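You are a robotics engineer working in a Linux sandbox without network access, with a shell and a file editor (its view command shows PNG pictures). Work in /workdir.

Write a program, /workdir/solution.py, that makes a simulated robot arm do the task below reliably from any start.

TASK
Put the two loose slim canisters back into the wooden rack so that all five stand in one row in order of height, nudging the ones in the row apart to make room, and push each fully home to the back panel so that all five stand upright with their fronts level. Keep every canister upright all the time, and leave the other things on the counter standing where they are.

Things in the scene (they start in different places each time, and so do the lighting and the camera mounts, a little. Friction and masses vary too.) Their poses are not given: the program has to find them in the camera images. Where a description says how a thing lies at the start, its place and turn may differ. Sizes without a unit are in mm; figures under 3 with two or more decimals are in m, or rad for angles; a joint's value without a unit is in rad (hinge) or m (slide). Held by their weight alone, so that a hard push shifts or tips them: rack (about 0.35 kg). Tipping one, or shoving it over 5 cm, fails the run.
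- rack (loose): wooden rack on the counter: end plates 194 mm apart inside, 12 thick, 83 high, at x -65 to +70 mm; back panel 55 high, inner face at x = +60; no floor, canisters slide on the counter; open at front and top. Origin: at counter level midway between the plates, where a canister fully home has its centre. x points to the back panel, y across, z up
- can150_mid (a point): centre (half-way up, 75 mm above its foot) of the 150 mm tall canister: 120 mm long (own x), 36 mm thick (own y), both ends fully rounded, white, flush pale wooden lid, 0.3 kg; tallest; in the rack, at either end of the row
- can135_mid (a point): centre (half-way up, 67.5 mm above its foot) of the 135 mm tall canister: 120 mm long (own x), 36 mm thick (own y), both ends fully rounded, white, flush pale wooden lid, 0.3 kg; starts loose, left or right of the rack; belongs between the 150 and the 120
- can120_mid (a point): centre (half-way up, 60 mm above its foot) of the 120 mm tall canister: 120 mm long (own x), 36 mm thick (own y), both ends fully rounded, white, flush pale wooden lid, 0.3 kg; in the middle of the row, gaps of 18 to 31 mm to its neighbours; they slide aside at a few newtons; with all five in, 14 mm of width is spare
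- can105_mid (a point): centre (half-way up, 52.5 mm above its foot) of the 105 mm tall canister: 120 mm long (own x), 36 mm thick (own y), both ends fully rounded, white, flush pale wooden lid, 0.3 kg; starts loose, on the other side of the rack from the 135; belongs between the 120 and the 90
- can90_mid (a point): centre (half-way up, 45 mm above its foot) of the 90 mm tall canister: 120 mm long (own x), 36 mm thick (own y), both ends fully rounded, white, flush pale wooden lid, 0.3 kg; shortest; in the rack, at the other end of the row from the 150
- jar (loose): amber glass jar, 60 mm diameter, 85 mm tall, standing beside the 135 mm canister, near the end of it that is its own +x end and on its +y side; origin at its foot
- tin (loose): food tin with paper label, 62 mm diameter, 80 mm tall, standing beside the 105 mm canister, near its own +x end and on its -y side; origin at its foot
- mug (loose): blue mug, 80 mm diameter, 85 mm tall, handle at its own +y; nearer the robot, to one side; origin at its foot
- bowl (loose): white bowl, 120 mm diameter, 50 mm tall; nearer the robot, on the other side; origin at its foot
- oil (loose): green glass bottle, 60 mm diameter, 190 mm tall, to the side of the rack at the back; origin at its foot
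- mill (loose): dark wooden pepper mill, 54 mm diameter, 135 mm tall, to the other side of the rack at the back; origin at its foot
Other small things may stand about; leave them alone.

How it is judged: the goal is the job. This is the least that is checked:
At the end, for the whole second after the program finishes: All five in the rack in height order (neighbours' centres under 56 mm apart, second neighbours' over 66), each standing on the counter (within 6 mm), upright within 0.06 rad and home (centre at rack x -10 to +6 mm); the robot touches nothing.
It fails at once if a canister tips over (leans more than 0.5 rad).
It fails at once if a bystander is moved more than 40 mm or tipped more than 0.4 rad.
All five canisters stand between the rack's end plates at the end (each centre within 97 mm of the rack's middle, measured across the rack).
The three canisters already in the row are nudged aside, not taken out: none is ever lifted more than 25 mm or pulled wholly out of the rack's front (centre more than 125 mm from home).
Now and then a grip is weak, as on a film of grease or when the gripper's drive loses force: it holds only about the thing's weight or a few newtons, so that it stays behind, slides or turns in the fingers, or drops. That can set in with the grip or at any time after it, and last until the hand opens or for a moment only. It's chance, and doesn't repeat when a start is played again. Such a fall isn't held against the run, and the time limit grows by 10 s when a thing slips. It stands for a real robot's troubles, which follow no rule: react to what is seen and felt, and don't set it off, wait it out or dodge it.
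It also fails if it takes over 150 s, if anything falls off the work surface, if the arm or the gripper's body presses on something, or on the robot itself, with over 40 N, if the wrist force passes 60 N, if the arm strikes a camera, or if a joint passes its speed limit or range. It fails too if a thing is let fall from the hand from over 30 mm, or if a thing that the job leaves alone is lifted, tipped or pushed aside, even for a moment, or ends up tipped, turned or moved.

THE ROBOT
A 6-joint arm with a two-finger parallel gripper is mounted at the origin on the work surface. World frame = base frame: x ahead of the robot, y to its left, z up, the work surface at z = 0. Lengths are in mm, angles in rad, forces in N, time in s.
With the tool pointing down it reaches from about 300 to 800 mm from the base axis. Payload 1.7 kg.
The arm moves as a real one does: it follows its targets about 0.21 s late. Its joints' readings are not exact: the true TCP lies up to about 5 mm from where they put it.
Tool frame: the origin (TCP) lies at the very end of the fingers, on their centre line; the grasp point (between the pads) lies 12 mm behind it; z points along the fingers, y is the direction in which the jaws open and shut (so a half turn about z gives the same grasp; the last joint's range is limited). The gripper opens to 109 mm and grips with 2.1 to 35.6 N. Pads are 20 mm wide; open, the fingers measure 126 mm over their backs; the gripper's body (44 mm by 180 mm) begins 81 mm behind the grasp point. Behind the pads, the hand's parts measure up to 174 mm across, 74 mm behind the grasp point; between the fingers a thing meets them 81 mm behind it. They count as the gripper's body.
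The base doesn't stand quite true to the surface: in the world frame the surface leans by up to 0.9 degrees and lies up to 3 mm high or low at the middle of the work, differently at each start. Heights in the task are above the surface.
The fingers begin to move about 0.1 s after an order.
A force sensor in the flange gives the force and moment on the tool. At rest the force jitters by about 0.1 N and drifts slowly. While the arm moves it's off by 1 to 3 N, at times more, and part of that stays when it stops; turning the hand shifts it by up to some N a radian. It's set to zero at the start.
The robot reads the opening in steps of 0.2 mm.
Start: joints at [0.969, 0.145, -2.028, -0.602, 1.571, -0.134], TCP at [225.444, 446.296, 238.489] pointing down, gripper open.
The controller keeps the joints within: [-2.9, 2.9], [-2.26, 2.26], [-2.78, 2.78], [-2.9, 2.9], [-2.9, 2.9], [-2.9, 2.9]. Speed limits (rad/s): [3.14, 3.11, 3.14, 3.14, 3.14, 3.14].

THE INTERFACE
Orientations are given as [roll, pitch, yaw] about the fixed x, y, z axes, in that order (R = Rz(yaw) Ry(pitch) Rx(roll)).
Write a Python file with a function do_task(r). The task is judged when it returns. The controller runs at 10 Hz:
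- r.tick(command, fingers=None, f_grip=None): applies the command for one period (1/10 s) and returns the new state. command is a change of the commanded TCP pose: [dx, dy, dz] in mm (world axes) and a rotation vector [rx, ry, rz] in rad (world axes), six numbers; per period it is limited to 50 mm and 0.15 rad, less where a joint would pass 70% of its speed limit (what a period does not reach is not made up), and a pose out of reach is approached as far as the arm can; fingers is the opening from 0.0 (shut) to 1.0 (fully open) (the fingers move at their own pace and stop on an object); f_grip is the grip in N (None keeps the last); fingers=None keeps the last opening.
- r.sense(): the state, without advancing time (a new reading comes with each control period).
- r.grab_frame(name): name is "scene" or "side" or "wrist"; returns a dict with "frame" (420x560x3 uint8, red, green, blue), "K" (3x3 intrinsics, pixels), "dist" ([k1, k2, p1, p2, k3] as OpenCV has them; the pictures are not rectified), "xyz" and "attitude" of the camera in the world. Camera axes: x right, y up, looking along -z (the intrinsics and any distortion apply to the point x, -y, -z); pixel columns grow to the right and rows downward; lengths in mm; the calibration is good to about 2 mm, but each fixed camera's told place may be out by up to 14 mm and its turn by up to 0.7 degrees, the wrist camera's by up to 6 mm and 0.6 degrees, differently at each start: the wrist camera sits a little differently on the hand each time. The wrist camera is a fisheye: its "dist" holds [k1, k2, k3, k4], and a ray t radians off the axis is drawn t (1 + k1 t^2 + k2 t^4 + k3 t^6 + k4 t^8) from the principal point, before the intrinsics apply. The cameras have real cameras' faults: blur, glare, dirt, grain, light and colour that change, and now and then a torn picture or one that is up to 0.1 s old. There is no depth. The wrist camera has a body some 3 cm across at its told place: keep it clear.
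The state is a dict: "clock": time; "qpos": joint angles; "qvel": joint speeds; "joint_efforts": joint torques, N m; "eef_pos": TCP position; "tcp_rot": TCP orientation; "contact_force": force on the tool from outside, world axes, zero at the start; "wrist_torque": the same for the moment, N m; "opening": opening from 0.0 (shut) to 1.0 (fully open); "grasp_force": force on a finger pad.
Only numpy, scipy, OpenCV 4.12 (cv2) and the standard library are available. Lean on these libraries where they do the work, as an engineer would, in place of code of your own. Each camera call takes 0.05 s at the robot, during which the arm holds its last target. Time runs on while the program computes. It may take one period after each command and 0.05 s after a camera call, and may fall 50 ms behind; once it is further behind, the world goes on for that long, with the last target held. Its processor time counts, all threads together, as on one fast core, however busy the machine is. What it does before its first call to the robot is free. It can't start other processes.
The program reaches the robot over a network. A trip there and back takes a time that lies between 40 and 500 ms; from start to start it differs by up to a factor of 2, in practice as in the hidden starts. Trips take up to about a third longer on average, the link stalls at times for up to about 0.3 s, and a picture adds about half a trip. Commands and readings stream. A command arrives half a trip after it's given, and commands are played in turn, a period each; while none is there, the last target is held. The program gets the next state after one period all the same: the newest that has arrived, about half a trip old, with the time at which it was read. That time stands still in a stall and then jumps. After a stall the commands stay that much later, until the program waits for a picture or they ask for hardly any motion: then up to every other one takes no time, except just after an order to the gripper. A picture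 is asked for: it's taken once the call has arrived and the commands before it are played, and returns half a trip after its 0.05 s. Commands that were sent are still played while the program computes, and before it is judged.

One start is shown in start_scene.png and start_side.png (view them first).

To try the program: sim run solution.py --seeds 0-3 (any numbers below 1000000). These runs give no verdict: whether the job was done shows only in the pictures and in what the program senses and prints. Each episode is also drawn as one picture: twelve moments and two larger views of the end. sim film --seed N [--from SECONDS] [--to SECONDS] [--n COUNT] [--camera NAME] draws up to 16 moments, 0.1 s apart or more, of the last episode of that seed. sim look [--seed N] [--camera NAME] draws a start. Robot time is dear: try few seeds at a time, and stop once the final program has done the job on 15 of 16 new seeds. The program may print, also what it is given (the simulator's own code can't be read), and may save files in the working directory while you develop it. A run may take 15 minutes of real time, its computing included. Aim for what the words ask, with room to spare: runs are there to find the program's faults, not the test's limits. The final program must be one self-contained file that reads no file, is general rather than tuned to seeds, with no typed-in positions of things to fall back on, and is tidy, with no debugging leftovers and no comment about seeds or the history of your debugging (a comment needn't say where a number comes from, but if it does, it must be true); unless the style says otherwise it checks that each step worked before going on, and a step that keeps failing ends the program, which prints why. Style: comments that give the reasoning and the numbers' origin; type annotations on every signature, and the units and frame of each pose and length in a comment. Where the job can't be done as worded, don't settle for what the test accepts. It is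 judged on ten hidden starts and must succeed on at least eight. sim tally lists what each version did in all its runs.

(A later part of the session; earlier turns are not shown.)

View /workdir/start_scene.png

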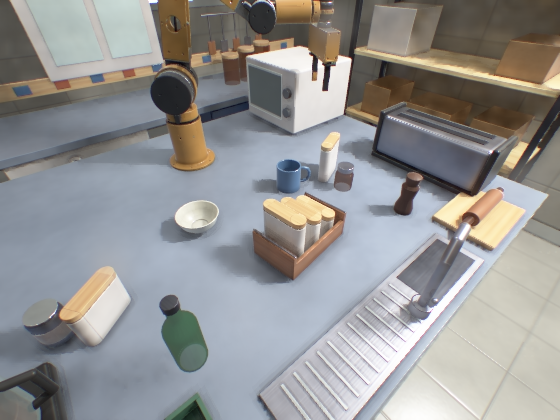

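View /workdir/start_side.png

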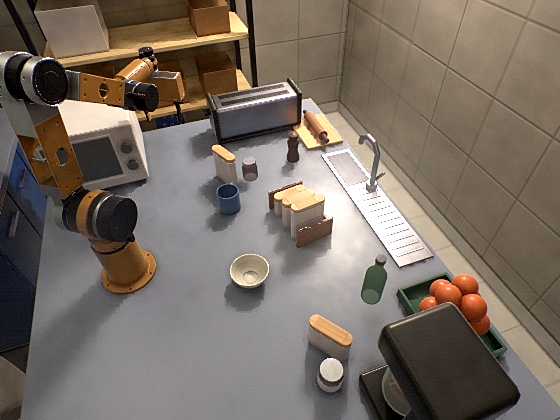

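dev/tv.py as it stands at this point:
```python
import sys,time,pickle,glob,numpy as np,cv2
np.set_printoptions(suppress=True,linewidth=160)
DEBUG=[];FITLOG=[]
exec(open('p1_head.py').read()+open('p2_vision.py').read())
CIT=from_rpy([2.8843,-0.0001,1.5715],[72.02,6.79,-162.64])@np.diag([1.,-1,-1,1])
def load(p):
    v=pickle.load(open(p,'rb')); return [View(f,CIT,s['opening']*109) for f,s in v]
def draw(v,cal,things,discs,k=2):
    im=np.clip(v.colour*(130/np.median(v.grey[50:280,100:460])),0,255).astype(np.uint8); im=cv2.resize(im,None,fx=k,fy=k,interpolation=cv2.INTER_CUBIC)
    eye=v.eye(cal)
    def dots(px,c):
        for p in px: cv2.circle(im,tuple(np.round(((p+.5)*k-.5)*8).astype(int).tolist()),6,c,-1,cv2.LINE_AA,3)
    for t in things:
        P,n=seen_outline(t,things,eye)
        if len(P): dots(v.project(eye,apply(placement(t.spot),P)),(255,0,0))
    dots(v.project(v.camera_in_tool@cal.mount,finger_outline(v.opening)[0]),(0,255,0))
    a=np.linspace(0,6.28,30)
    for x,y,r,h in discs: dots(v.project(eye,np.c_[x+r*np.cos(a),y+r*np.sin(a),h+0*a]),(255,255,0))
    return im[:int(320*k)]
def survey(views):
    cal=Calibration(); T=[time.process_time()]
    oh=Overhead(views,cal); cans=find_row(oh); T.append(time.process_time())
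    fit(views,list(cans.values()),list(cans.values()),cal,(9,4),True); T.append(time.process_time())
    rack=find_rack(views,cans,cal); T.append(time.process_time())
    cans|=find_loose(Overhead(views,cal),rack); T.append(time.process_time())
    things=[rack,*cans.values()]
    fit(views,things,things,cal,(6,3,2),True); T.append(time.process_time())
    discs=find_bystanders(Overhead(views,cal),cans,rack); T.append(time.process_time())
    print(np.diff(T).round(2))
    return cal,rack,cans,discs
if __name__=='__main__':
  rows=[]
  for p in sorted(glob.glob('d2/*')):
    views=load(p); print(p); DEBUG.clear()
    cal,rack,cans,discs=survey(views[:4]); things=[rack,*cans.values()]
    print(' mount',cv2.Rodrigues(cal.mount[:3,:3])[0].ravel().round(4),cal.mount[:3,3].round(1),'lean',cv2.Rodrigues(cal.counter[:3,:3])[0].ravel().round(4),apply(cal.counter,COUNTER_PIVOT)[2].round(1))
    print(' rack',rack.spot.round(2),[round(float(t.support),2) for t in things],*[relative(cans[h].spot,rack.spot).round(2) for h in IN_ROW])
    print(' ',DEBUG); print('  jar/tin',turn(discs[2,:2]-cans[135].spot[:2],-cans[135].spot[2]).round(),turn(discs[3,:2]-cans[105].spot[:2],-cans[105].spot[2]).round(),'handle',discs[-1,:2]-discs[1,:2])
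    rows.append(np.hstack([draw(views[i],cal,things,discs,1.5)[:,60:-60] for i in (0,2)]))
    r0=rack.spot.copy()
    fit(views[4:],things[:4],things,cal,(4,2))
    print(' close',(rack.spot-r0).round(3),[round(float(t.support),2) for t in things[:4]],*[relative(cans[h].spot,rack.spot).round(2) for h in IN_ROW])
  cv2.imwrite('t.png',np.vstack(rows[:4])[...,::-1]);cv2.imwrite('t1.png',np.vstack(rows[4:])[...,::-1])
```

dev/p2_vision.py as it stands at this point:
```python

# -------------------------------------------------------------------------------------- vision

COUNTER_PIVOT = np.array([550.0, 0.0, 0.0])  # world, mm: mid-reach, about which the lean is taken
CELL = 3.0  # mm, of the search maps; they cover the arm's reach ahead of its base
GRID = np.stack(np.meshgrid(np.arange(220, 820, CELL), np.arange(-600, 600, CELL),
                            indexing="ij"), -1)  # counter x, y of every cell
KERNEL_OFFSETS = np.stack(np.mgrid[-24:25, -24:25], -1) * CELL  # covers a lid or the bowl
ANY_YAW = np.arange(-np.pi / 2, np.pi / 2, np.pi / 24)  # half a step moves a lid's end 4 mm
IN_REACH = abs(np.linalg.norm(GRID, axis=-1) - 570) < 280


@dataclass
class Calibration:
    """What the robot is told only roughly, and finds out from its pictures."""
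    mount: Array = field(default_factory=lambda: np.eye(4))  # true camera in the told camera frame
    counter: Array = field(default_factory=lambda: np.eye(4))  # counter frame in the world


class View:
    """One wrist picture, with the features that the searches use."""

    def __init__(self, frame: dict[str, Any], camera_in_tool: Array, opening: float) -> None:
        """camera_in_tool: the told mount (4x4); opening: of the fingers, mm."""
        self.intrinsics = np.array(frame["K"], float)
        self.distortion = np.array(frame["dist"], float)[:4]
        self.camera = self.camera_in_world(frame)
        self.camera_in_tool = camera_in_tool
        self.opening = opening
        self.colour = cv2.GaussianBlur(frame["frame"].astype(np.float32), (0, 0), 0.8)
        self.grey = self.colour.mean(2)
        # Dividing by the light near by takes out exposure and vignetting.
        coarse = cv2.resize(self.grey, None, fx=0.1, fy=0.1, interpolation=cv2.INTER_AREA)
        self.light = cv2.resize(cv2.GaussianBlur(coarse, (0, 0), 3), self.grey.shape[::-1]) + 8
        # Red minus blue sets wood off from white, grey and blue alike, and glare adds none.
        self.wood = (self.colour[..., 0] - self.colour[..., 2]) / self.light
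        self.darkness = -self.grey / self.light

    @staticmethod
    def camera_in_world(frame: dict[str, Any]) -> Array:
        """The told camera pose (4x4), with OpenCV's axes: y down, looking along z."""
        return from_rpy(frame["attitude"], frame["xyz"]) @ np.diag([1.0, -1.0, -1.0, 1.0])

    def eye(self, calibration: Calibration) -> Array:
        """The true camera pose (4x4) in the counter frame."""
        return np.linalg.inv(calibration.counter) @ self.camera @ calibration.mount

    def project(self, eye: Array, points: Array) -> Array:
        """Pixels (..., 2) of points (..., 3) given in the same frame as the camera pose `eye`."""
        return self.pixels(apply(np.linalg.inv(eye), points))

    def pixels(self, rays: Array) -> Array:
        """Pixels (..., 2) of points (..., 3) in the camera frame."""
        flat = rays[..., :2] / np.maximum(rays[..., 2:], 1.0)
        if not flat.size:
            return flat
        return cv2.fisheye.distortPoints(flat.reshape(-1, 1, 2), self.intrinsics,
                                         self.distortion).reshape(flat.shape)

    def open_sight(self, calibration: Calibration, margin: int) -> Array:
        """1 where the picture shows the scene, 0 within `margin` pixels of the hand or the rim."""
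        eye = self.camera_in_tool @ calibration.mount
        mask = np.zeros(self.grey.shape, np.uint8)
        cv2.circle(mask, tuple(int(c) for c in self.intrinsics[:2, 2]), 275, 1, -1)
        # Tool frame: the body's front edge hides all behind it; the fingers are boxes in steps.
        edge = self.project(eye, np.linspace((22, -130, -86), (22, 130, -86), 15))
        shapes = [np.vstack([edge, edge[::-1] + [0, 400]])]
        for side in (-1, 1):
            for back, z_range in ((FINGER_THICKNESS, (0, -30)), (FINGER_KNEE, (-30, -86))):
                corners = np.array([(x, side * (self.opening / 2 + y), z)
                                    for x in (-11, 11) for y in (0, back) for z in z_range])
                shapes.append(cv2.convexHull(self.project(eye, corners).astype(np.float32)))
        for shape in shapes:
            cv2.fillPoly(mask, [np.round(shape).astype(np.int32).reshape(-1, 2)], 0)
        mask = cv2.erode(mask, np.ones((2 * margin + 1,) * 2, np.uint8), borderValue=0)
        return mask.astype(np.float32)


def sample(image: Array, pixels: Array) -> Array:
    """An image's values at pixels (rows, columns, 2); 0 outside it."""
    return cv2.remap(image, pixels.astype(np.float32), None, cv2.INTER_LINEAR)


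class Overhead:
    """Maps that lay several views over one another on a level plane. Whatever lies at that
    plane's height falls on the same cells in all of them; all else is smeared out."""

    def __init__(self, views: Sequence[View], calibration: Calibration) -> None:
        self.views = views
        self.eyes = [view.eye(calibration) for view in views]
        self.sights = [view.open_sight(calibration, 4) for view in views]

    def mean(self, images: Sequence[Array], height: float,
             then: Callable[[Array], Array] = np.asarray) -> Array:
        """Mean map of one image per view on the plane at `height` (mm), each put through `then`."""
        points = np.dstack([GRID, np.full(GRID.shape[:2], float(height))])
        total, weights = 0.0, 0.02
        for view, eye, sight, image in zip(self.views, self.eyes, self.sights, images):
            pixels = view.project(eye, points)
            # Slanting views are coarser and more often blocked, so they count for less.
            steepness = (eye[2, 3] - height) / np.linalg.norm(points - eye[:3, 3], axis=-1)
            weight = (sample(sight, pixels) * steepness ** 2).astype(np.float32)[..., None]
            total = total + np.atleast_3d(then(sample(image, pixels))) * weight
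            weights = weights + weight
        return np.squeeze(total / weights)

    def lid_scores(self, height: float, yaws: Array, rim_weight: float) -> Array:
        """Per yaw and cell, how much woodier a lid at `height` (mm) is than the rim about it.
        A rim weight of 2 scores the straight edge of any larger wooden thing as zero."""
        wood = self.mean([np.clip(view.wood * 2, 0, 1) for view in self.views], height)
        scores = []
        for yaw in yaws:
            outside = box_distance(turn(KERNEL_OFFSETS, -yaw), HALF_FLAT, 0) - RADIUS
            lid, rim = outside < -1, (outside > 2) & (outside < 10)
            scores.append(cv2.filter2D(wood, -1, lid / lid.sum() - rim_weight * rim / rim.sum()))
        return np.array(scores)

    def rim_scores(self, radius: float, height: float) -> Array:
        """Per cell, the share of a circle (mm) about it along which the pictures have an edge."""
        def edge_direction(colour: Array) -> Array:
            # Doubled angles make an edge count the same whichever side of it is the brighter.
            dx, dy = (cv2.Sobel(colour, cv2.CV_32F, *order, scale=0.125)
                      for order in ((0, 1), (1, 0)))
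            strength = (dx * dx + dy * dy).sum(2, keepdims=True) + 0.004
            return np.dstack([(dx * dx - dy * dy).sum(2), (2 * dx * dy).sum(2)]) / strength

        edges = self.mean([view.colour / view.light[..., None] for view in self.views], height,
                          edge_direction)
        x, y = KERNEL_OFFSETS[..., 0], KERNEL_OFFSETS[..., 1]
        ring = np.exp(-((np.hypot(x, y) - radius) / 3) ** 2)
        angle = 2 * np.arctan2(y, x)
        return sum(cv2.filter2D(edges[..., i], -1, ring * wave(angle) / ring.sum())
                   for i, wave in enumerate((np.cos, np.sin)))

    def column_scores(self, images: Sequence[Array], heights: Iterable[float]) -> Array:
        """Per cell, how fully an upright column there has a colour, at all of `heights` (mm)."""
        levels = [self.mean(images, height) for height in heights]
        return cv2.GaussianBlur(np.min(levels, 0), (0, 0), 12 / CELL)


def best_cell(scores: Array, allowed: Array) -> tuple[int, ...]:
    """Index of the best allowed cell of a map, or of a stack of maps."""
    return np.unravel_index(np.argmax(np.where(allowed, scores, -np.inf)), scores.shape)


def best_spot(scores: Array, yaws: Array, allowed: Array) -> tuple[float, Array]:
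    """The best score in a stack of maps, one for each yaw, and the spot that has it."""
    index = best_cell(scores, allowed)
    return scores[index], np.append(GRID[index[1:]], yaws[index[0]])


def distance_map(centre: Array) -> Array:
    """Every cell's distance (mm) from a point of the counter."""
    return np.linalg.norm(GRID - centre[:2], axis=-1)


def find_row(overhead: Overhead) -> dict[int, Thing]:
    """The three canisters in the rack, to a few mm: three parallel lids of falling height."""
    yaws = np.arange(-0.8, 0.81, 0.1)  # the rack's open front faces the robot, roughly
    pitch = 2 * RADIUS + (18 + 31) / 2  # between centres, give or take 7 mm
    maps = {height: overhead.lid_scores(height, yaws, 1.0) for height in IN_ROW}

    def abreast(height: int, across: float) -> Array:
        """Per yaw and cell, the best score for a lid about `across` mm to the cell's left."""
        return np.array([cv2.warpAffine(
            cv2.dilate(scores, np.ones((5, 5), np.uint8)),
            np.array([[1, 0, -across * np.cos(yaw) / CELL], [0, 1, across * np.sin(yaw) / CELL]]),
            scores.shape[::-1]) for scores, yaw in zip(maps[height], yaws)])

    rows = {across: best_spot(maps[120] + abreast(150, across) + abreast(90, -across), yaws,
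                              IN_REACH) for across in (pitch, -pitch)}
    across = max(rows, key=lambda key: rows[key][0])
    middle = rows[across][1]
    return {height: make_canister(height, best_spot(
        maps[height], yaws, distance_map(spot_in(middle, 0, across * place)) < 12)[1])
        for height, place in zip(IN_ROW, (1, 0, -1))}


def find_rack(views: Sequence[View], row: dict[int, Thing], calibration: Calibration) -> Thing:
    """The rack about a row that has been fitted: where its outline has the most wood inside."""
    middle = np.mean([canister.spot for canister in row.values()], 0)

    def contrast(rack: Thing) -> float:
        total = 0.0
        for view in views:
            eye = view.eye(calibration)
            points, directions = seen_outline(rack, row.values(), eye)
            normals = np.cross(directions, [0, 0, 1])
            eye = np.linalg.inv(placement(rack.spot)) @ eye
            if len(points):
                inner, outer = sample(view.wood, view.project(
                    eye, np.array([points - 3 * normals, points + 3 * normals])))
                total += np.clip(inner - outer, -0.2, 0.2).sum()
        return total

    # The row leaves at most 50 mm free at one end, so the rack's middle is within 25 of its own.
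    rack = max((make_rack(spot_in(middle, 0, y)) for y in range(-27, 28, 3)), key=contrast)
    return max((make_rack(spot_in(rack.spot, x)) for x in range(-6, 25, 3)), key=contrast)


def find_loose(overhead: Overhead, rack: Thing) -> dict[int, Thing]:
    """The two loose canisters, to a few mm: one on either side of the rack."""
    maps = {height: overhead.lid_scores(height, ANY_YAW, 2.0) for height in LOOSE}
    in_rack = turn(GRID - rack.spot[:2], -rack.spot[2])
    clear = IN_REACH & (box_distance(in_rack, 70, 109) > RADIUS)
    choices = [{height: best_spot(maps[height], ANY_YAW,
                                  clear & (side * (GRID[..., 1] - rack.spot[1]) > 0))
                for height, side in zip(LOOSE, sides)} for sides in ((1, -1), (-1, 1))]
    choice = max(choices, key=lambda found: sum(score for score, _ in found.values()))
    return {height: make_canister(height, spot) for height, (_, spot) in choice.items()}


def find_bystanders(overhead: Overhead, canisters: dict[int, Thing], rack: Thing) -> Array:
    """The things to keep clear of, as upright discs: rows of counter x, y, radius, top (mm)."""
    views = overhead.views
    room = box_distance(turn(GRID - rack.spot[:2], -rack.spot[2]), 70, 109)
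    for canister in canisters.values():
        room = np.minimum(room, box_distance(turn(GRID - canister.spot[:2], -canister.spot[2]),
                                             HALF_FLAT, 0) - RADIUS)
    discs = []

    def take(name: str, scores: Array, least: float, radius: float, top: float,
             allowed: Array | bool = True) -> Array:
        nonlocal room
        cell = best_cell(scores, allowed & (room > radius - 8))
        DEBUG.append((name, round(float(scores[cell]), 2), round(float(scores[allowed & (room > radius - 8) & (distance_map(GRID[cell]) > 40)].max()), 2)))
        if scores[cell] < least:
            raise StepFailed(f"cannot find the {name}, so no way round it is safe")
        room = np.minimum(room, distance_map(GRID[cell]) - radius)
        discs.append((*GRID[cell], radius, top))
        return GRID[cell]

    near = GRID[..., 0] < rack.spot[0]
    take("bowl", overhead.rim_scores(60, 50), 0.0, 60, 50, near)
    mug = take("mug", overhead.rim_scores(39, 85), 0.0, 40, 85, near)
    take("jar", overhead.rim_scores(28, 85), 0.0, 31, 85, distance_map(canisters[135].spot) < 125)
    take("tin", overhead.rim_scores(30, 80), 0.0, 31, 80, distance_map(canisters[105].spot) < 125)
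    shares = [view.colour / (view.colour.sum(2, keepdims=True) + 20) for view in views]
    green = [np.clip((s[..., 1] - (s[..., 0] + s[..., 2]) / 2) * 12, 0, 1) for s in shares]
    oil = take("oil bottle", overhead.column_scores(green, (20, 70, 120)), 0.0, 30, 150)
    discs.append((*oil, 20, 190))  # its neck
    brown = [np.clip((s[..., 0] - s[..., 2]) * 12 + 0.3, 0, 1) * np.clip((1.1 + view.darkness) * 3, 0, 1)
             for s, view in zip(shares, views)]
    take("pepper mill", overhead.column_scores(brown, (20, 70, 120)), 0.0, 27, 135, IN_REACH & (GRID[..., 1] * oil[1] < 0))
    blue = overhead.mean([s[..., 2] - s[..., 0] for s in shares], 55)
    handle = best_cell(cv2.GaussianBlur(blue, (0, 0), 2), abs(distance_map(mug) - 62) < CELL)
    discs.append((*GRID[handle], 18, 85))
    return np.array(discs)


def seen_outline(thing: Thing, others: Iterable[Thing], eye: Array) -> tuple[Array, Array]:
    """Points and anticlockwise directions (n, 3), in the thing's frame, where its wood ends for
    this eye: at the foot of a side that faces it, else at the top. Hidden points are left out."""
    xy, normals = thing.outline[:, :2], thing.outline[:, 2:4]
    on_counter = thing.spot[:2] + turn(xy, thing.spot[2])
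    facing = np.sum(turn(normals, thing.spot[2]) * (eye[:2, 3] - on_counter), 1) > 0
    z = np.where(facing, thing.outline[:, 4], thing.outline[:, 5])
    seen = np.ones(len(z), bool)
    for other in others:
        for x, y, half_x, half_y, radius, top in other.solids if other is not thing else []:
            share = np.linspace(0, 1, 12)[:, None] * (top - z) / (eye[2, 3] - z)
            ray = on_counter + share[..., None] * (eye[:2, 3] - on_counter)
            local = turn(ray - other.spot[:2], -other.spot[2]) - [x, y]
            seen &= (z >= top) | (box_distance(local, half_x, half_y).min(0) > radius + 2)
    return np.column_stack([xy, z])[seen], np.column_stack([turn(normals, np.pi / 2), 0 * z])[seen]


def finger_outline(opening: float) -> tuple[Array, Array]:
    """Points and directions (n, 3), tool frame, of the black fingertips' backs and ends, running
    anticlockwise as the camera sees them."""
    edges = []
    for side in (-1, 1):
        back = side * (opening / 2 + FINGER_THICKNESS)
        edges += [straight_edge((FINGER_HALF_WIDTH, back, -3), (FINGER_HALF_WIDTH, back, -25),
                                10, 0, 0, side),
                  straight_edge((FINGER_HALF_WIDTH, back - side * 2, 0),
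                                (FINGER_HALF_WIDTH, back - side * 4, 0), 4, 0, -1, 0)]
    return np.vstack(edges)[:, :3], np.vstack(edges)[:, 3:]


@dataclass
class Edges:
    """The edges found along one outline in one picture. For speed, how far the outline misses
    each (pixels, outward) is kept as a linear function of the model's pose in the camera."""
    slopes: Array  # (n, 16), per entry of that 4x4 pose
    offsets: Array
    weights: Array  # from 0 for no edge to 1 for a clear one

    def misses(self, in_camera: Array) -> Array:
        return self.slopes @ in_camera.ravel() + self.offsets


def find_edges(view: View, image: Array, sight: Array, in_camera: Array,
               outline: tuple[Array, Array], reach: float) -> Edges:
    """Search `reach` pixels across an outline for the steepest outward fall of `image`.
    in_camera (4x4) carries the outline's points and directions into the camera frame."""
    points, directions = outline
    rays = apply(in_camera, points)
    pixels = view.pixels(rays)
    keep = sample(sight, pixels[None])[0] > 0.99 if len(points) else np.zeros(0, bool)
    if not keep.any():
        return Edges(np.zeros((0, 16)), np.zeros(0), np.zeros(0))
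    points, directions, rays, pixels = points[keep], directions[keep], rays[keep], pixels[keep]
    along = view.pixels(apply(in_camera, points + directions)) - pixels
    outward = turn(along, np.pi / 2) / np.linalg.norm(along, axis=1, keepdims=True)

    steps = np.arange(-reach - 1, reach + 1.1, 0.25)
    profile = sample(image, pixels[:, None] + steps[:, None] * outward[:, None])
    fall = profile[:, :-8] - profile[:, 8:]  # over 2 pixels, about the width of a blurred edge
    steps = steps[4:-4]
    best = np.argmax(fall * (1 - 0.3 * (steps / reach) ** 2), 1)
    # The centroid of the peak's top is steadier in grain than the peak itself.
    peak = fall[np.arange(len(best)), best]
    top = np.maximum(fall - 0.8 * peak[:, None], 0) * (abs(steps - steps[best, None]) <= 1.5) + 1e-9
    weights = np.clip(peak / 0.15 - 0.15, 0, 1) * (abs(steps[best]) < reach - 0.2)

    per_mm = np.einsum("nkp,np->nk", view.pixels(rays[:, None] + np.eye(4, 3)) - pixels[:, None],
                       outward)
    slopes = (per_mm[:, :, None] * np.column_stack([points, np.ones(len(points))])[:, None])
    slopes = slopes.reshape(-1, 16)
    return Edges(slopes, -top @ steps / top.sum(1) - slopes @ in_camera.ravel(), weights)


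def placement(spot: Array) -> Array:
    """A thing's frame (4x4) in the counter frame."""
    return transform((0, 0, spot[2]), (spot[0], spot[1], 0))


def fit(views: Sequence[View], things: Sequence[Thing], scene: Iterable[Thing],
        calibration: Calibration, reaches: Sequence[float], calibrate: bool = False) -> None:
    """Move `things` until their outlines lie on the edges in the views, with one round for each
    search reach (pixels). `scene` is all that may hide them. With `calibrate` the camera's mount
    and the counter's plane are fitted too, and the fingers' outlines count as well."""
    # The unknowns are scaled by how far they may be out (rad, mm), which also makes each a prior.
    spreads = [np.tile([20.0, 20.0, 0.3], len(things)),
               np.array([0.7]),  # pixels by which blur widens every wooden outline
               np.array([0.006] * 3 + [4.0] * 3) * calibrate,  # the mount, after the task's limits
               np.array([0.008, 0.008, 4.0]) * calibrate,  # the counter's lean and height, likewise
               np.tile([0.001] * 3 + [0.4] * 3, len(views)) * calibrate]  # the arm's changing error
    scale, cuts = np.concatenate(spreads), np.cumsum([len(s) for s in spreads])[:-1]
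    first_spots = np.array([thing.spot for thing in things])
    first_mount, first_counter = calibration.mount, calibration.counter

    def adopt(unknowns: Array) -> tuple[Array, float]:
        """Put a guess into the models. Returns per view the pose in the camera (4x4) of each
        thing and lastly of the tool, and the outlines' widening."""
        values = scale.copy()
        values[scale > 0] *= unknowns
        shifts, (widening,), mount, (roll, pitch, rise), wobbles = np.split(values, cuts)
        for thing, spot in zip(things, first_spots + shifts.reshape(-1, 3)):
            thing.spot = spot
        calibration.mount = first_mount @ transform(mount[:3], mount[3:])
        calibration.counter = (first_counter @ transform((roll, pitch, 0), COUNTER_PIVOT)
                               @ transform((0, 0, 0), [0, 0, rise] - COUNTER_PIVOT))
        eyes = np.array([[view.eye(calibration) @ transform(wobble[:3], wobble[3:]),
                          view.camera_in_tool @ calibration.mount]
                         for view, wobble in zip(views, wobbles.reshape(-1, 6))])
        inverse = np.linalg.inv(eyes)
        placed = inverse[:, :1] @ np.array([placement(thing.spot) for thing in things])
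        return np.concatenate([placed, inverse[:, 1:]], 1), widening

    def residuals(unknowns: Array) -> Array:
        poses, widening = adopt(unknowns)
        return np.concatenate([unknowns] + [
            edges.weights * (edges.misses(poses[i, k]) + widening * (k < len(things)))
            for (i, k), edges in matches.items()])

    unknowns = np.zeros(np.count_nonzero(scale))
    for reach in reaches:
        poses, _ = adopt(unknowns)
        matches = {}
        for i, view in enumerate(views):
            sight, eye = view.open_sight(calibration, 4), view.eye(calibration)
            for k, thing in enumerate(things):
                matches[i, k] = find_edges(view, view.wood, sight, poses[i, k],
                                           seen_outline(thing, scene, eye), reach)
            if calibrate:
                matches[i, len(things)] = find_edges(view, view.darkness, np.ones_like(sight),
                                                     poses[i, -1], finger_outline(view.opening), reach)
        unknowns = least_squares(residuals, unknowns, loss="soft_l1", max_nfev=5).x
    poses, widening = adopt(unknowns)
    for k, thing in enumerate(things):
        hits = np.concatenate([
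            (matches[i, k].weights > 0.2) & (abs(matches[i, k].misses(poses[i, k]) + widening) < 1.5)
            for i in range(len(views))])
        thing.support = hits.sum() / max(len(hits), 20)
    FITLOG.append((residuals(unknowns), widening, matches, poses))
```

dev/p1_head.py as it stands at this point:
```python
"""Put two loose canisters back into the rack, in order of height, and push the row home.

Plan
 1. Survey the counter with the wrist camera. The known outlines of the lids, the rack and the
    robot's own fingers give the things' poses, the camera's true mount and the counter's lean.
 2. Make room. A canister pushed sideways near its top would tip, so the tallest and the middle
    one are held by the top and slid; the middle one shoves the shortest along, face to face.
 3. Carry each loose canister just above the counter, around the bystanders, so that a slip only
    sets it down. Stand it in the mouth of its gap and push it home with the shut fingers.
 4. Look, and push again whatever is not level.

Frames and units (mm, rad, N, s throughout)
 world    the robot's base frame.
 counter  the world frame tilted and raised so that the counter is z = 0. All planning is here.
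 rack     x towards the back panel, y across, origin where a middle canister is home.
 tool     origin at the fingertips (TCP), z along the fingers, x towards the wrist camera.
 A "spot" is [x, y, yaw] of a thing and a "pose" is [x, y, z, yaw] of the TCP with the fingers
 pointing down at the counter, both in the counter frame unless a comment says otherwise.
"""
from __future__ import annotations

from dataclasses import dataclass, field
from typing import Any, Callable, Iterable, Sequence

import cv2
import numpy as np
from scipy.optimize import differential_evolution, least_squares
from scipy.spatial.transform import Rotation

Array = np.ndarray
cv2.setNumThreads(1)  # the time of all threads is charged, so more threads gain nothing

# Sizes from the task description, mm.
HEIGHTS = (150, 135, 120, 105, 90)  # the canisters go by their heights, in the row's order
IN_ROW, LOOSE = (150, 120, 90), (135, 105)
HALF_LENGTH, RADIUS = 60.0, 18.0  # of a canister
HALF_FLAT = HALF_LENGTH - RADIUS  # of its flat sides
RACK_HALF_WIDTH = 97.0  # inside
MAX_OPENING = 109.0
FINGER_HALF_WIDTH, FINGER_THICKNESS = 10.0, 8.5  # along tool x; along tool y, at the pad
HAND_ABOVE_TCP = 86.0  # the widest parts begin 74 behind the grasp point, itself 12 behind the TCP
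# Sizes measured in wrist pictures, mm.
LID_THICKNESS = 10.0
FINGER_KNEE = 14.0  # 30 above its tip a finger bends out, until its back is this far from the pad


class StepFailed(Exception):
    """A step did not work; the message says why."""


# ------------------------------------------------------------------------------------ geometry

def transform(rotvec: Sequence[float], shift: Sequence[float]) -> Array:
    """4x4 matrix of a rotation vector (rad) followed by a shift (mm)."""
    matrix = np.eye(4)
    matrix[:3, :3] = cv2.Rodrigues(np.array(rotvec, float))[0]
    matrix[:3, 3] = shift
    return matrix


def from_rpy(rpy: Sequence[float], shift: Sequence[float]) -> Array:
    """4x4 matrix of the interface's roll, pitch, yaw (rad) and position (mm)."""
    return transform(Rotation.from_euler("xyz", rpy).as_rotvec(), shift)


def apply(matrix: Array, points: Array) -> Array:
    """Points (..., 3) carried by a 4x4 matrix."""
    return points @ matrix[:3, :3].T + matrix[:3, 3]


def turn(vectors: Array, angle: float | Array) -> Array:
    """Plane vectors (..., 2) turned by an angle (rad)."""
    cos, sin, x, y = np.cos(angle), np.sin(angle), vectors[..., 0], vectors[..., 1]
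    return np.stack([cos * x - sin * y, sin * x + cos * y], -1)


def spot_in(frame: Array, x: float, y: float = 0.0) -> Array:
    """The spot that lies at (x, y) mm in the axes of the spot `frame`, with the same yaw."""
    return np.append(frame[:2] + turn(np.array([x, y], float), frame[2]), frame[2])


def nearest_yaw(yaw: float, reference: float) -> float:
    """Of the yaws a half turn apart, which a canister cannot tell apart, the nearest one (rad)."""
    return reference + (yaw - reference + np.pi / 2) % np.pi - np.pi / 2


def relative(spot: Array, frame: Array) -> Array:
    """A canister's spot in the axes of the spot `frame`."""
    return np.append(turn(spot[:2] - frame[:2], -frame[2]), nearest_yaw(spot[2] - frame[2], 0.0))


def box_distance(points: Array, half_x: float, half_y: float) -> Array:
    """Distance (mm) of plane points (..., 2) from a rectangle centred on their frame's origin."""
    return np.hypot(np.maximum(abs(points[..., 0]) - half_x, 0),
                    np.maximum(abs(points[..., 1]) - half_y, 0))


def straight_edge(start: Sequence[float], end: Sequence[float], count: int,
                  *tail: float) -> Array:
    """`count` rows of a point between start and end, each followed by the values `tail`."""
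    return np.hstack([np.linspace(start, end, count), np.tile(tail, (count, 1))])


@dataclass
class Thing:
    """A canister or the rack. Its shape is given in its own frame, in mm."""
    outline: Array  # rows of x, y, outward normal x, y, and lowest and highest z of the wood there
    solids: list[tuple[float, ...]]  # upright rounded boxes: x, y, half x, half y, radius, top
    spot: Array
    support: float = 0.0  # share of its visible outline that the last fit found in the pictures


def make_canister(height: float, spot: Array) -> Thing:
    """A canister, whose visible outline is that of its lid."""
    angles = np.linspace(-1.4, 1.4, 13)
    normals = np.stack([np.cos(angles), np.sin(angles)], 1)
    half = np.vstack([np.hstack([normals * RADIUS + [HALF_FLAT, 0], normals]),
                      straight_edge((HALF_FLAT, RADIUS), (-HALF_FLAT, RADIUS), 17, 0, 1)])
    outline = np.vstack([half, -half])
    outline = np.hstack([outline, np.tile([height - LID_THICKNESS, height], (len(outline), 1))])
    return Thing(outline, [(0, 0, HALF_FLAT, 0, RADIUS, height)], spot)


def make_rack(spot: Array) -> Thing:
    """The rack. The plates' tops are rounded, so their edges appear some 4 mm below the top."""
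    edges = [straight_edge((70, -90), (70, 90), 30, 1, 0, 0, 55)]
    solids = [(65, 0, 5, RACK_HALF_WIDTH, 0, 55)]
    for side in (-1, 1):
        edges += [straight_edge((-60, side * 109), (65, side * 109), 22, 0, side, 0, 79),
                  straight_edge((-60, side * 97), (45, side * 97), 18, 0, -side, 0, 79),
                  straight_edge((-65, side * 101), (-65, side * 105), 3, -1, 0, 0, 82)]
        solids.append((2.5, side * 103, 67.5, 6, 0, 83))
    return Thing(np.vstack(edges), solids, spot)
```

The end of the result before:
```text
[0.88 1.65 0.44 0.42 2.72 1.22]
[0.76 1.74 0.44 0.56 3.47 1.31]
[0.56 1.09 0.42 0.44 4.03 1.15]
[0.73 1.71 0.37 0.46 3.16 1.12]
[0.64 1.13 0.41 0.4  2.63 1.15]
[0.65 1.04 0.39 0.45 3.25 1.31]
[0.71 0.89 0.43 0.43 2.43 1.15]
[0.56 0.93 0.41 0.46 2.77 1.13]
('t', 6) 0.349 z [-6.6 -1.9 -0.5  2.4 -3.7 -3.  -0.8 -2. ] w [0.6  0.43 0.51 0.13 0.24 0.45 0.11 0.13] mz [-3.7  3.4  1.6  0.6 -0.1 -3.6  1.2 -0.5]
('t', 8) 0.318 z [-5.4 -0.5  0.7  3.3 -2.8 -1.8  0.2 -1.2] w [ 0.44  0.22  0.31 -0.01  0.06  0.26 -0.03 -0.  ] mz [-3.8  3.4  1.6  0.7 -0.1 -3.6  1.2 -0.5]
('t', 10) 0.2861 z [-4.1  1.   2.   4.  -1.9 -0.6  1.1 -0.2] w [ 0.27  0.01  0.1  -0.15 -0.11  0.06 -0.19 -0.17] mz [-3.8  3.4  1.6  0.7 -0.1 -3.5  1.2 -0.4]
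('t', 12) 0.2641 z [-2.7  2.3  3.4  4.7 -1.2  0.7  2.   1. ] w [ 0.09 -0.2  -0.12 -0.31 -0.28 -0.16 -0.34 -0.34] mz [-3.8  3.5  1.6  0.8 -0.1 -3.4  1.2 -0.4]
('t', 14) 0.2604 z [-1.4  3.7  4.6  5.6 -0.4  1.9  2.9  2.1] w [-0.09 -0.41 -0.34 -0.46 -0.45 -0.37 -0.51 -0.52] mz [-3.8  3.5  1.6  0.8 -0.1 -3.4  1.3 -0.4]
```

```bash
cd /workdir/dev; cat > tp.py <<'E'
from tv import *
import cProfile,pstats
views=load('d2/s11.pkl')
cProfile.run('survey(views[:4])','prof'); pstats.Stats('prof').sort_stats('tottime').print_stats(14)
E
python3 tp.py | cut -c1-150 | tail -24; cat > tr.py <<'E'
import tv
from tv import *
from collections import defaultdict
tv.LID_THICKNESS=12
acc=defaultdict(list)
for p in sorted(glob.glob('d2/*')):
    views=load(p); cal,rack,cans,discs=survey(views[:4]); th=[rack,*cans.values()]
    fit(views,th,th,cal,(2,),True); r,w,m,poses=FITLOG[-1]
    for (i,k),e in m.items():
        if not len(e.weights): continue
        S=e.slopes.reshape(-1,4,4); j=np.argmax(abs(S[:,:3,3]),1); P=S[np.arange(len(j)),j]; P=P/P[:,3:]
        ms=e.misses(poses[i,k]); ok=e.weights>.4
        for q,x in zip(P[ok],ms[ok]):
            if k==len(th): key=('finger','tip' if q[2]>-1 else 'back', int(q[2]//9))
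            elif k==0: key=('rack','back' if abs(q[0]-70)<.1 else 'front' if abs(q[0]+65)<.1 else round(abs(q[1])),round(q[2]))
            else: key=('lid','end' if abs(q[0])>52 else 'side','band' if round(q[2]) not in HEIGHTS else 'top')
            acc[key].append(x)
for k in sorted(acc,key=str): print(k,len(acc[k]),np.median(acc[k]).round(2),np.std(acc[k]).round(2))
E
python3 tr.py | grep -v '^\['
```

```text
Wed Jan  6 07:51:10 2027    prof

         514218 function calls (514133 primitive calls) in 4.496 seconds

   Ordered by: internal time
   List reduced from 366 to 14 due to restriction <14>

   ncalls  tottime  percall  cumtime  percall filename:lineno(function)
      107    0.711    0.007    0.711    0.007 {filter2D}
     2533    0.312    0.000    0.312    0.000 {method 'reduce' of 'numpy.ufunc' objects}
      692    0.289    0.000    0.289    0.000 {distortPoints}
      576    0.206    0.000    0.206    0.000 <string>:66(apply)
     1141    0.195    0.000    1.221    0.001 <string>:496(residuals)
      480    0.173    0.000    0.173    0.000 {remap}
    13841    0.169    0.000    0.169    0.000 {Rodrigues}
     1148    0.156    0.000    0.852    0.001 <string>:478(adopt)
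    27208    0.156    0.000    0.171    0.000 <string>:423(misses)
      692    0.140    0.000    0.433    0.001 <string>:186(pixels)
       16    0.138    0.009    1.314    0.082 <string>:227(mean)
      216    0.113    0.001    0.284    0.001 <string>:385(seen_outline)
    18594    0.092    0.000    0.092    0.000 {built-in method numpy.array}


('finger', 'back', -1) 240 0.05 0.11
('finger', 'back', -2) 320 -0.01 0.11
('finger', 'back', -3) 238 -0.05 0.12
('finger', 'tip', 0) 317 0.01 0.18
('lid', 'end', 'band') 1216 0.34 0.48
('lid', 'end', 'top') 1933 0.25 0.54
('lid', 'side', 'band') 3314 0.19 0.47
('lid', 'side', 'top') 3739 0.15 0.49
('rack', 'back', 55) 515 0.25 0.41
('rack', 'front', 0) 111 0.64 0.42
('rack', 'front', 82) 54 0.67 0.49
('rack', 109, 0) 515 0.28 0.52
('rack', 109, 79) 696 0.39 0.83
('rack', 97, 0) 124 0.53 0.64
('rack', 97, 79) 234 -0.2 0.99
```

```bash
cd /workdir/dev; sed -i 's/LID_THICKNESS = 10.0/LID_THICKNESS = 12.0/' p1_head.py; python3 - <<'E'
s=open('p2_vision.py').read()
a=s.index('    near = GRID[..., 0]'); b=s.index('def seen_outline')
s=s[:a]+'''    near = GRID[..., 0] < rack.spot[0]
    take("bowl", overhead.rim_scores(60, 50), 0.0, 60, 50, near)
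    mug = take("mug", overhead.rim_scores(39, 85), 0.0, 40, 85, near)
    take("jar", overhead.rim_scores(28, 85), 0.0, 31, 85, distance_map(canisters[135].spot) < 125)
    take("tin", overhead.rim_scores(30, 80), 0.0, 31, 80, distance_map(canisters[105].spot) < 125)

    tints = [view.tint() for view in views]
    # The handle is the one blue thing just outside the mug on which all the views agree.
    blue = overhead.least([tint[..., 2] - tint[..., 0] for tint in tints], 62)
    handle = best_cell(cv2.GaussianBlur(blue, (0, 0), 1.5), abs(distance_map(mug) - 58) < CELL)
    discs.append((*GRID[handle], 18, 80))

    # Bottle and mill stand on opposite sides, which tells them from green and brown fittings.
    green = overhead.column_scores([2 * tint[..., 1] - tint[..., 0] - tint[..., 2] for tint in tints])
    brown = overhead.column_scores([(tint[..., 0] - tint[..., 1]) * (view.darkness > -1)
                                    for tint, view in zip(tints, views)])
    sides = [IN_REACH & (room > 20) & (side * (GRID[..., 1] - rack.spot[1]) > 0) for side in (1, -1)]
    oil_side, mill_side = max(sides, sides[::-1], key=lambda s: green[s[0]].max() + brown[s[1]].max())
    oil = take("oil bottle", green, 0.0, 30, 150, oil_side)
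    discs.append((*oil, 22, 190))  # its neck
    take("pepper mill", brown, 0.0, 27, 135, mill_side)
    DEBUG.append(("other", round(float(green[mill_side].max()),2), round(float(brown[oil_side].max()),2)))
    return np.array(discs)


'''+s[b:]
a=s.index('    def mean('); b=s.index('    def lid_scores')
s=s[:a]+'''    def layers(self, images: Sequence[Array], height: float) -> tuple[Array, Array]:
        """One image per view as a map of the plane at `height` (mm), and each cell's weight."""
        points = np.dstack([GRID, np.full(GRID.shape[:2], height)])[::2, ::2]
        maps, weights = [], []
        for view, eye, sight, image in zip(self.views, self.eyes, self.sights, images):
            # Slanting views are coarser and more often blocked, so they count for less.
            steepness = (eye[2, 3] - height) / np.linalg.norm(points - eye[:3, 3], axis=-1)
            # Projecting every other cell and interpolating is as good, and quicker.
            coarse = np.dstack([view.project(eye, points), steepness ** 2]).astype(np.float32)
            fine = cv2.warpAffine(coarse, 2 * np.eye(2, 3), GRID.shape[1::-1],
                                  borderMode=cv2.BORDER_REPLICATE)
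            maps.append(sample(image, fine[..., :2]))
            weights.append(sample(sight, fine[..., :2]) * fine[..., 2])
        return np.array(maps), np.array(weights)

    def mean(self, images: Sequence[Array], height: float) -> Array:
        """Mean map of one image per view on the plane at `height` (mm)."""
        maps, weights = self.layers(images, height)
        return (maps * weights).sum(0) / (weights.sum(0) + 0.02)

    def least(self, images: Sequence[Array], height: float) -> Array:
        """Per cell of the plane at `height` (mm), the least value in the views that see it well."""
        maps, weights = self.layers(images, height)
        return np.where(weights >= 0.5 * weights.max(0), maps, np.inf).min(0)

'''+s[b:]
a=s.index('        def edge_direction'); b=s.index('        x, y = KERNEL')
s=s[:a]+'''        edges, total = 0.0, 0.02
        for colour, weight in zip(*self.layers([view.colour / view.light[..., None]
                                                for view in self.views], height)):
            dx, dy = (cv2.Sobel(colour, -1, *order, scale=0.125) for order in ((0, 1), (1, 0)))
            xx, yy, xy = (np.einsum("ijk,ijk->ij", a, b) for a, b in ((dx, dx), (dy, dy), (dx, dy)))
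            # Doubled angles make an edge count the same whichever side of it is the brighter;
            # the division makes faint and strong edges count alike, but not the grain.
            edges = edges + np.array([xx - yy, 2 * xy]) * weight / (xx + yy + 0.004)
            total = total + weight
'''+s[b:]
s=s.replace('''        return sum(cv2.filter2D(edges[..., i], -1, ring * wave(angle) / ring.sum())
                   for i, wave in enumerate((np.cos, np.sin)))''','''        return sum(cv2.filter2D(part / total, -1, ring * wave(angle) / ring.sum())
                   for part, wave in zip(edges, (np.cos, np.sin)))''')
a=s.index('    def column_scores'); b=s.index('def best_cell')
s=s[:a]+'''    def column_scores(self, tints: Sequence[Array]) -> Array:
        """Per cell, how fully a tall, slim thing standing there has a tint, from foot to shoulder."""
        images = [np.clip(tint * 3, 0, 1) for tint in tints]
        column = np.min([self.mean(images, height) for height in (25, 70, 115)], 0)
        return cv2.GaussianBlur(column, (0, 0), 4) - cv2.GaussianBlur(column, (0, 0), 12)


'''+s[b:]
s=s.replace('''    def eye(self, calibration''','''    def tint(self) -> Array:
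        """Logarithm of the colours over the counter's, which fills most of the picture's middle."""
        logs = np.log(self.colour + 5)
        return logs - np.median(logs[60:260:4, 140:420:4], axis=(0, 1))

    def eye(self, calibration''')
open('p2_vision.py','w').write(s)
s=open('tv.py').read()
s=s.replace("discs[-1,:2]-discs[1,:2]","discs[4,:2]-discs[1,:2],'oil',discs[5,:2],'mill',discs[7,:2],'bowl/mug',turn(discs[:2,:2]-rack.spot[:2],-rack.spot[2]).round().tolist()")
open('tv.py','w').write(s)
E
python3 tv.py
```

View /workdir/dev/t1.png

```text
d2/s11.pkl
[0.75 1.78 0.44 0.5  3.66 0.99]
 mount [ 0.0008 -0.0099 -0.0047] [-0.3 -4.1 -4. ] lean [-0.004   0.0003 -0.    ] -1.9
 rack [ 570.97 -110.34   -0.21] [0.86, 0.82, 0.77, 0.66, 0.99, 1.0] [-3.65 62.38 -0.  ] [-0.78  0.29  0.  ] [ -1.58 -62.11   0.01]
  [('bowl', 0.57, 0.28), ('mug', 0.63, 0.29), ('jar', 0.47, 0.14), ('tin', 0.54, 0.15), ('oil bottle', 0.52, 0.26), ('pepper mill', 0.45, 0.14), ('other', 0.01, 0.04)]
  jar/tin [49. 68.] [ 44. -73.] handle [-36.  42.] oil [ 655. -411.] mill [703. 357.] bowl/mug [[-172.0, -131.0], [-236.0, 220.0]]
 close [-0.18   0.322  0.004] [0.83, 0.94, 0.97, 0.55] [-2.2  61.93 -0.01] [-0.04 -0.16 -0.01] [ -3.33 -63.25  -0.01]
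d2/s12.pkl
[0.66 1.53 0.39 0.35 3.12 0.72]
 mount [ 0.0046  0.0033 -0.0043] [-0.2  1.5  3.4] lean [-0.0029 -0.0114  0.    ] 2.8
 rack [698.21  99.53  -0.13] [0.83, 0.94, 0.97, 0.98, 1.0, 1.0] [-2.24 58.69 -0.  ] [-0.96  2.23 -0.  ] [ -3.3 -61.4   0. ]
  [('bowl', 0.84, 0.29), ('mug', 0.71, 0.4), ('jar', 0.55, 0.31), ('tin', 0.84, 0.21), ('oil bottle', 0.48, 0.26), ('pepper mill', 0.44, 0.16), ('other', 0.04, 0.09)]
  jar/tin [-55. -76.] [-43.  74.] handle [27. 51.] oil [ 730. -300.] mill [709. 387.] bowl/mug [[-339.0, 36.0], [-293.0, -303.0]]
 close [-0.956  0.56  -0.002] [0.91, 1.0, 1.0, 0.95] [-1.56 57.45  0.  ] [-0.44  1.65  0.  ] [ -2.59 -61.61   0.  ]
d2/s16.pkl
[0.49 1.32 0.4  0.39 2.7  0.79]
 mount [ 0.0035 -0.0042 -0.0048] [ 1.5 -3.5  1.5] lean [-0.0051  0.0031 -0.    ] 3.2
 rack [577.5  -78.8   -0.06] [0.82, 0.83, 0.72, 0.75, 1.0, 1.0] [-1.74 57.47 -0.  ] [-2.82  2.1   0.  ] [ -3.04 -59.04  -0.  ]
  [('bowl', 0.8, 0.23), ('mug', 0.69, 0.39), ('jar', 0.3, 0.12), ('tin', 0.7, 0.17), ('oil bottle', 0.45, 0.3), ('pepper mill', 0.57, 0.16), ('other', 0.06, 0.05)]
  jar/tin [48. 74.] [-51.  78.] handle [-42.  42.] oil [ 718. -357.] mill [685. 378.] bowl/mug [[-236.0, 256.0], [-159.0, -109.0]]
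 close [-0.033  0.646 -0.   ] [0.81, 0.93, 0.9, 0.9] [-1.38 56.66  0.  ] [-3.53  0.96 -0.  ] [ -3.45 -59.81  -0.  ]
d2/s21.pkl
[0.49 1.04 0.38 0.39 4.15 1.13]
 mount [ 0.0103  0.0053 -0.0008] [-1.3  3.2  0.6] lean [ 0.0527  0.049  -0.0002] 7.2
 rack [626.1   97.31  -0.16] [0.67, 0.84, 0.82, 0.85, 1.0, 0.97] [ -5.95 -54.74  -0.03] [-4.64  6.79 -0.02] [-3.24 65.82 -0.01]
  [('bowl', 0.39, 0.35), ('mug', 0.54, 0.38), ('jar', 0.53, 0.22), ('tin', 0.23, 0.22), ('oil bottle', 0.42, 0.13), ('pepper mill', 0.47, 0.22), ('other', 0.08, 0.13)]
  jar/tin [-38.  65.] [83. 65.] handle [ 12. -54.] oil [ 670. -360.] mill [697. 378.] bowl/mug [[-231.0, 49.0], [-270.0, -341.0]]
 close [-0.565  2.761 -0.009] [0.68, 1.0, 0.97, 0.57] [ -5.34 -57.08   0.01] [-3.45  2.21  0.02] [-1.06 62.6   0.02]
d2/s26.pkl
[0.8  1.63 0.38 0.41 3.74 1.  ]
 mount [ 0.0012  0.0047 -0.0078] [ 0.2 -4.8  0. ] lean [-0.0028  0.0026 -0.    ] -1.5
 rack [600.53 -32.95   0.1 ] [0.85, 0.91, 0.88, 0.88, 1.0, 1.0] [-1.17 60.48  0.  ] [-1.69 -1.85  0.  ] [ -0.36 -60.23   0.  ]
  [('bowl', 0.62, 0.22), ('mug', 0.55, 0.24), ('jar', 0.44, 0.2), ('tin', 0.42, 0.18), ('oil bottle', 0.29, 0.14), ('pepper mill', 0.21, 0.05), ('other', 0.11, 0.06)]
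  jar/tin [46. 73.] [-46.  76.] handle [-21.  57.] oil [637. 363.] mill [ 718. -318.] bowl/mug [[-181.0, 219.0], [-247.0, -157.0]]
 close [-0.252  0.376  0.002] [0.96, 1.0, 1.0, 1.0] [-0.56 60.07 -0.  ] [-1.1  -2.31 -0.  ] [ -0.31 -60.97  -0.  ]
d2/s30.pkl
[0.67 1.78 0.43 0.48 4.62 1.13]
 mount [-0.009   0.0041 -0.0011] [-0.8 -4.1 -3.5] lean [-0.0035 -0.0062 -0.0001] 0.8
 rack [666.31 -46.52   0.05] [0.87, 0.91, 0.9, 0.83, 1.0, 1.0] [ -1.02 -60.24   0.  ] [-2.39  1.05 -0.  ] [-1.25 63.47 -0.01]
  [('bowl', 0.81, 0.27), ('mug', 0.72, 0.4), ('jar', 0.36, 0.12), ('tin', 0.8, 0.15), ('oil bottle', 0.39, 0.2), ('pepper mill', 0.44, 0.11), ('other', 0.23, 0.06)]
  jar/tin [42. 76.] [ 45. -76.] handle [ 9. 57.] oil [658. 363.] mill [ 742. -309.] bowl/mug [[-295.0, 226.0], [-289.0, -93.0]]
 close [-0.825  0.912 -0.002] [0.82, 0.98, 0.97, 0.9] [ -0.31 -61.9    0.01] [-2.07 -0.51  0.  ] [-0.97 61.3  -0.  ]
d2/s31.pkl
[0.77 3.67 0.4  0.46 4.01 0.98]
 mount [-0.0074 -0.0075 -0.0098] [-3.6  1.5  1.3] lean [ 0.0068 -0.005   0.    ] 1.6
 rack [652.43 -31.15  -0.01] [0.85, 0.87, 0.9, 0.99, 1.0, 1.0] [-1.41 57.79  0.  ] [-0.38 -0.56 -0.  ] [ -1.18 -61.43   0.01]
  [('bowl', 0.73, 0.27), ('mug', 0.57, 0.31), ('jar', 0.5, 0.23), ('tin', 0.53, 0.15), ('oil bottle', 0.51, 0.28), ('pepper mill', 0.59, 0.14), ('other', 0.05, 0.09)]
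  jar/tin [-55. -75.] [ 56. -70.] handle [ 12. -54.] oil [ 682. -348.] mill [673. 363.] bowl/mug [[-263.0, -163.0], [-327.0, 241.0]]
 close [ 0.297  1.232 -0.   ] [1.0, 1.0, 1.0, 1.0] [-1.19 57.15  0.  ] [-0.22 -1.66  0.  ] [ -0.63 -63.36   0.  ]
d2/s33.pkl
[0.71 1.24 0.45 0.53 3.33 0.94]
 mount [ 0.0074  0.0056 -0.0096] [-1.4  6.7 -0.7] lean [-0.002   0.0028 -0.    ] 2.2
 rack [678.6  133.46  -0.1 ] [0.91, 0.94, 1.0, 0.98, 1.0, 1.0] [-2.31 59.93 -0.01] [-3.22  0.63 -0.  ] [ -3.25 -59.99   0.  ]
  [('bowl', 0.7, 0.3), ('mug', 0.65, 0.31), ('jar', 0.44, 0.23), ('tin', 0.63, 0.25), ('oil bottle', 0.45, 0.33), ('pepper mill', 0.43, 0.14), ('other', 0.02, 0.1)]
  jar/tin [-47. -70.] [-58.  73.] handle [ 0. 60.] oil [ 697. -348.] mill [646. 357.] bowl/mug [[-316.0, -4.0], [-292.0, -324.0]]
 close [-1.046  1.236 -0.001] [1.0, 1.0, 1.0, 1.0] [-2.2  56.71  0.  ] [-2.84 -1.01  0.01] [ -2.6  -61.29   0.  ]
```

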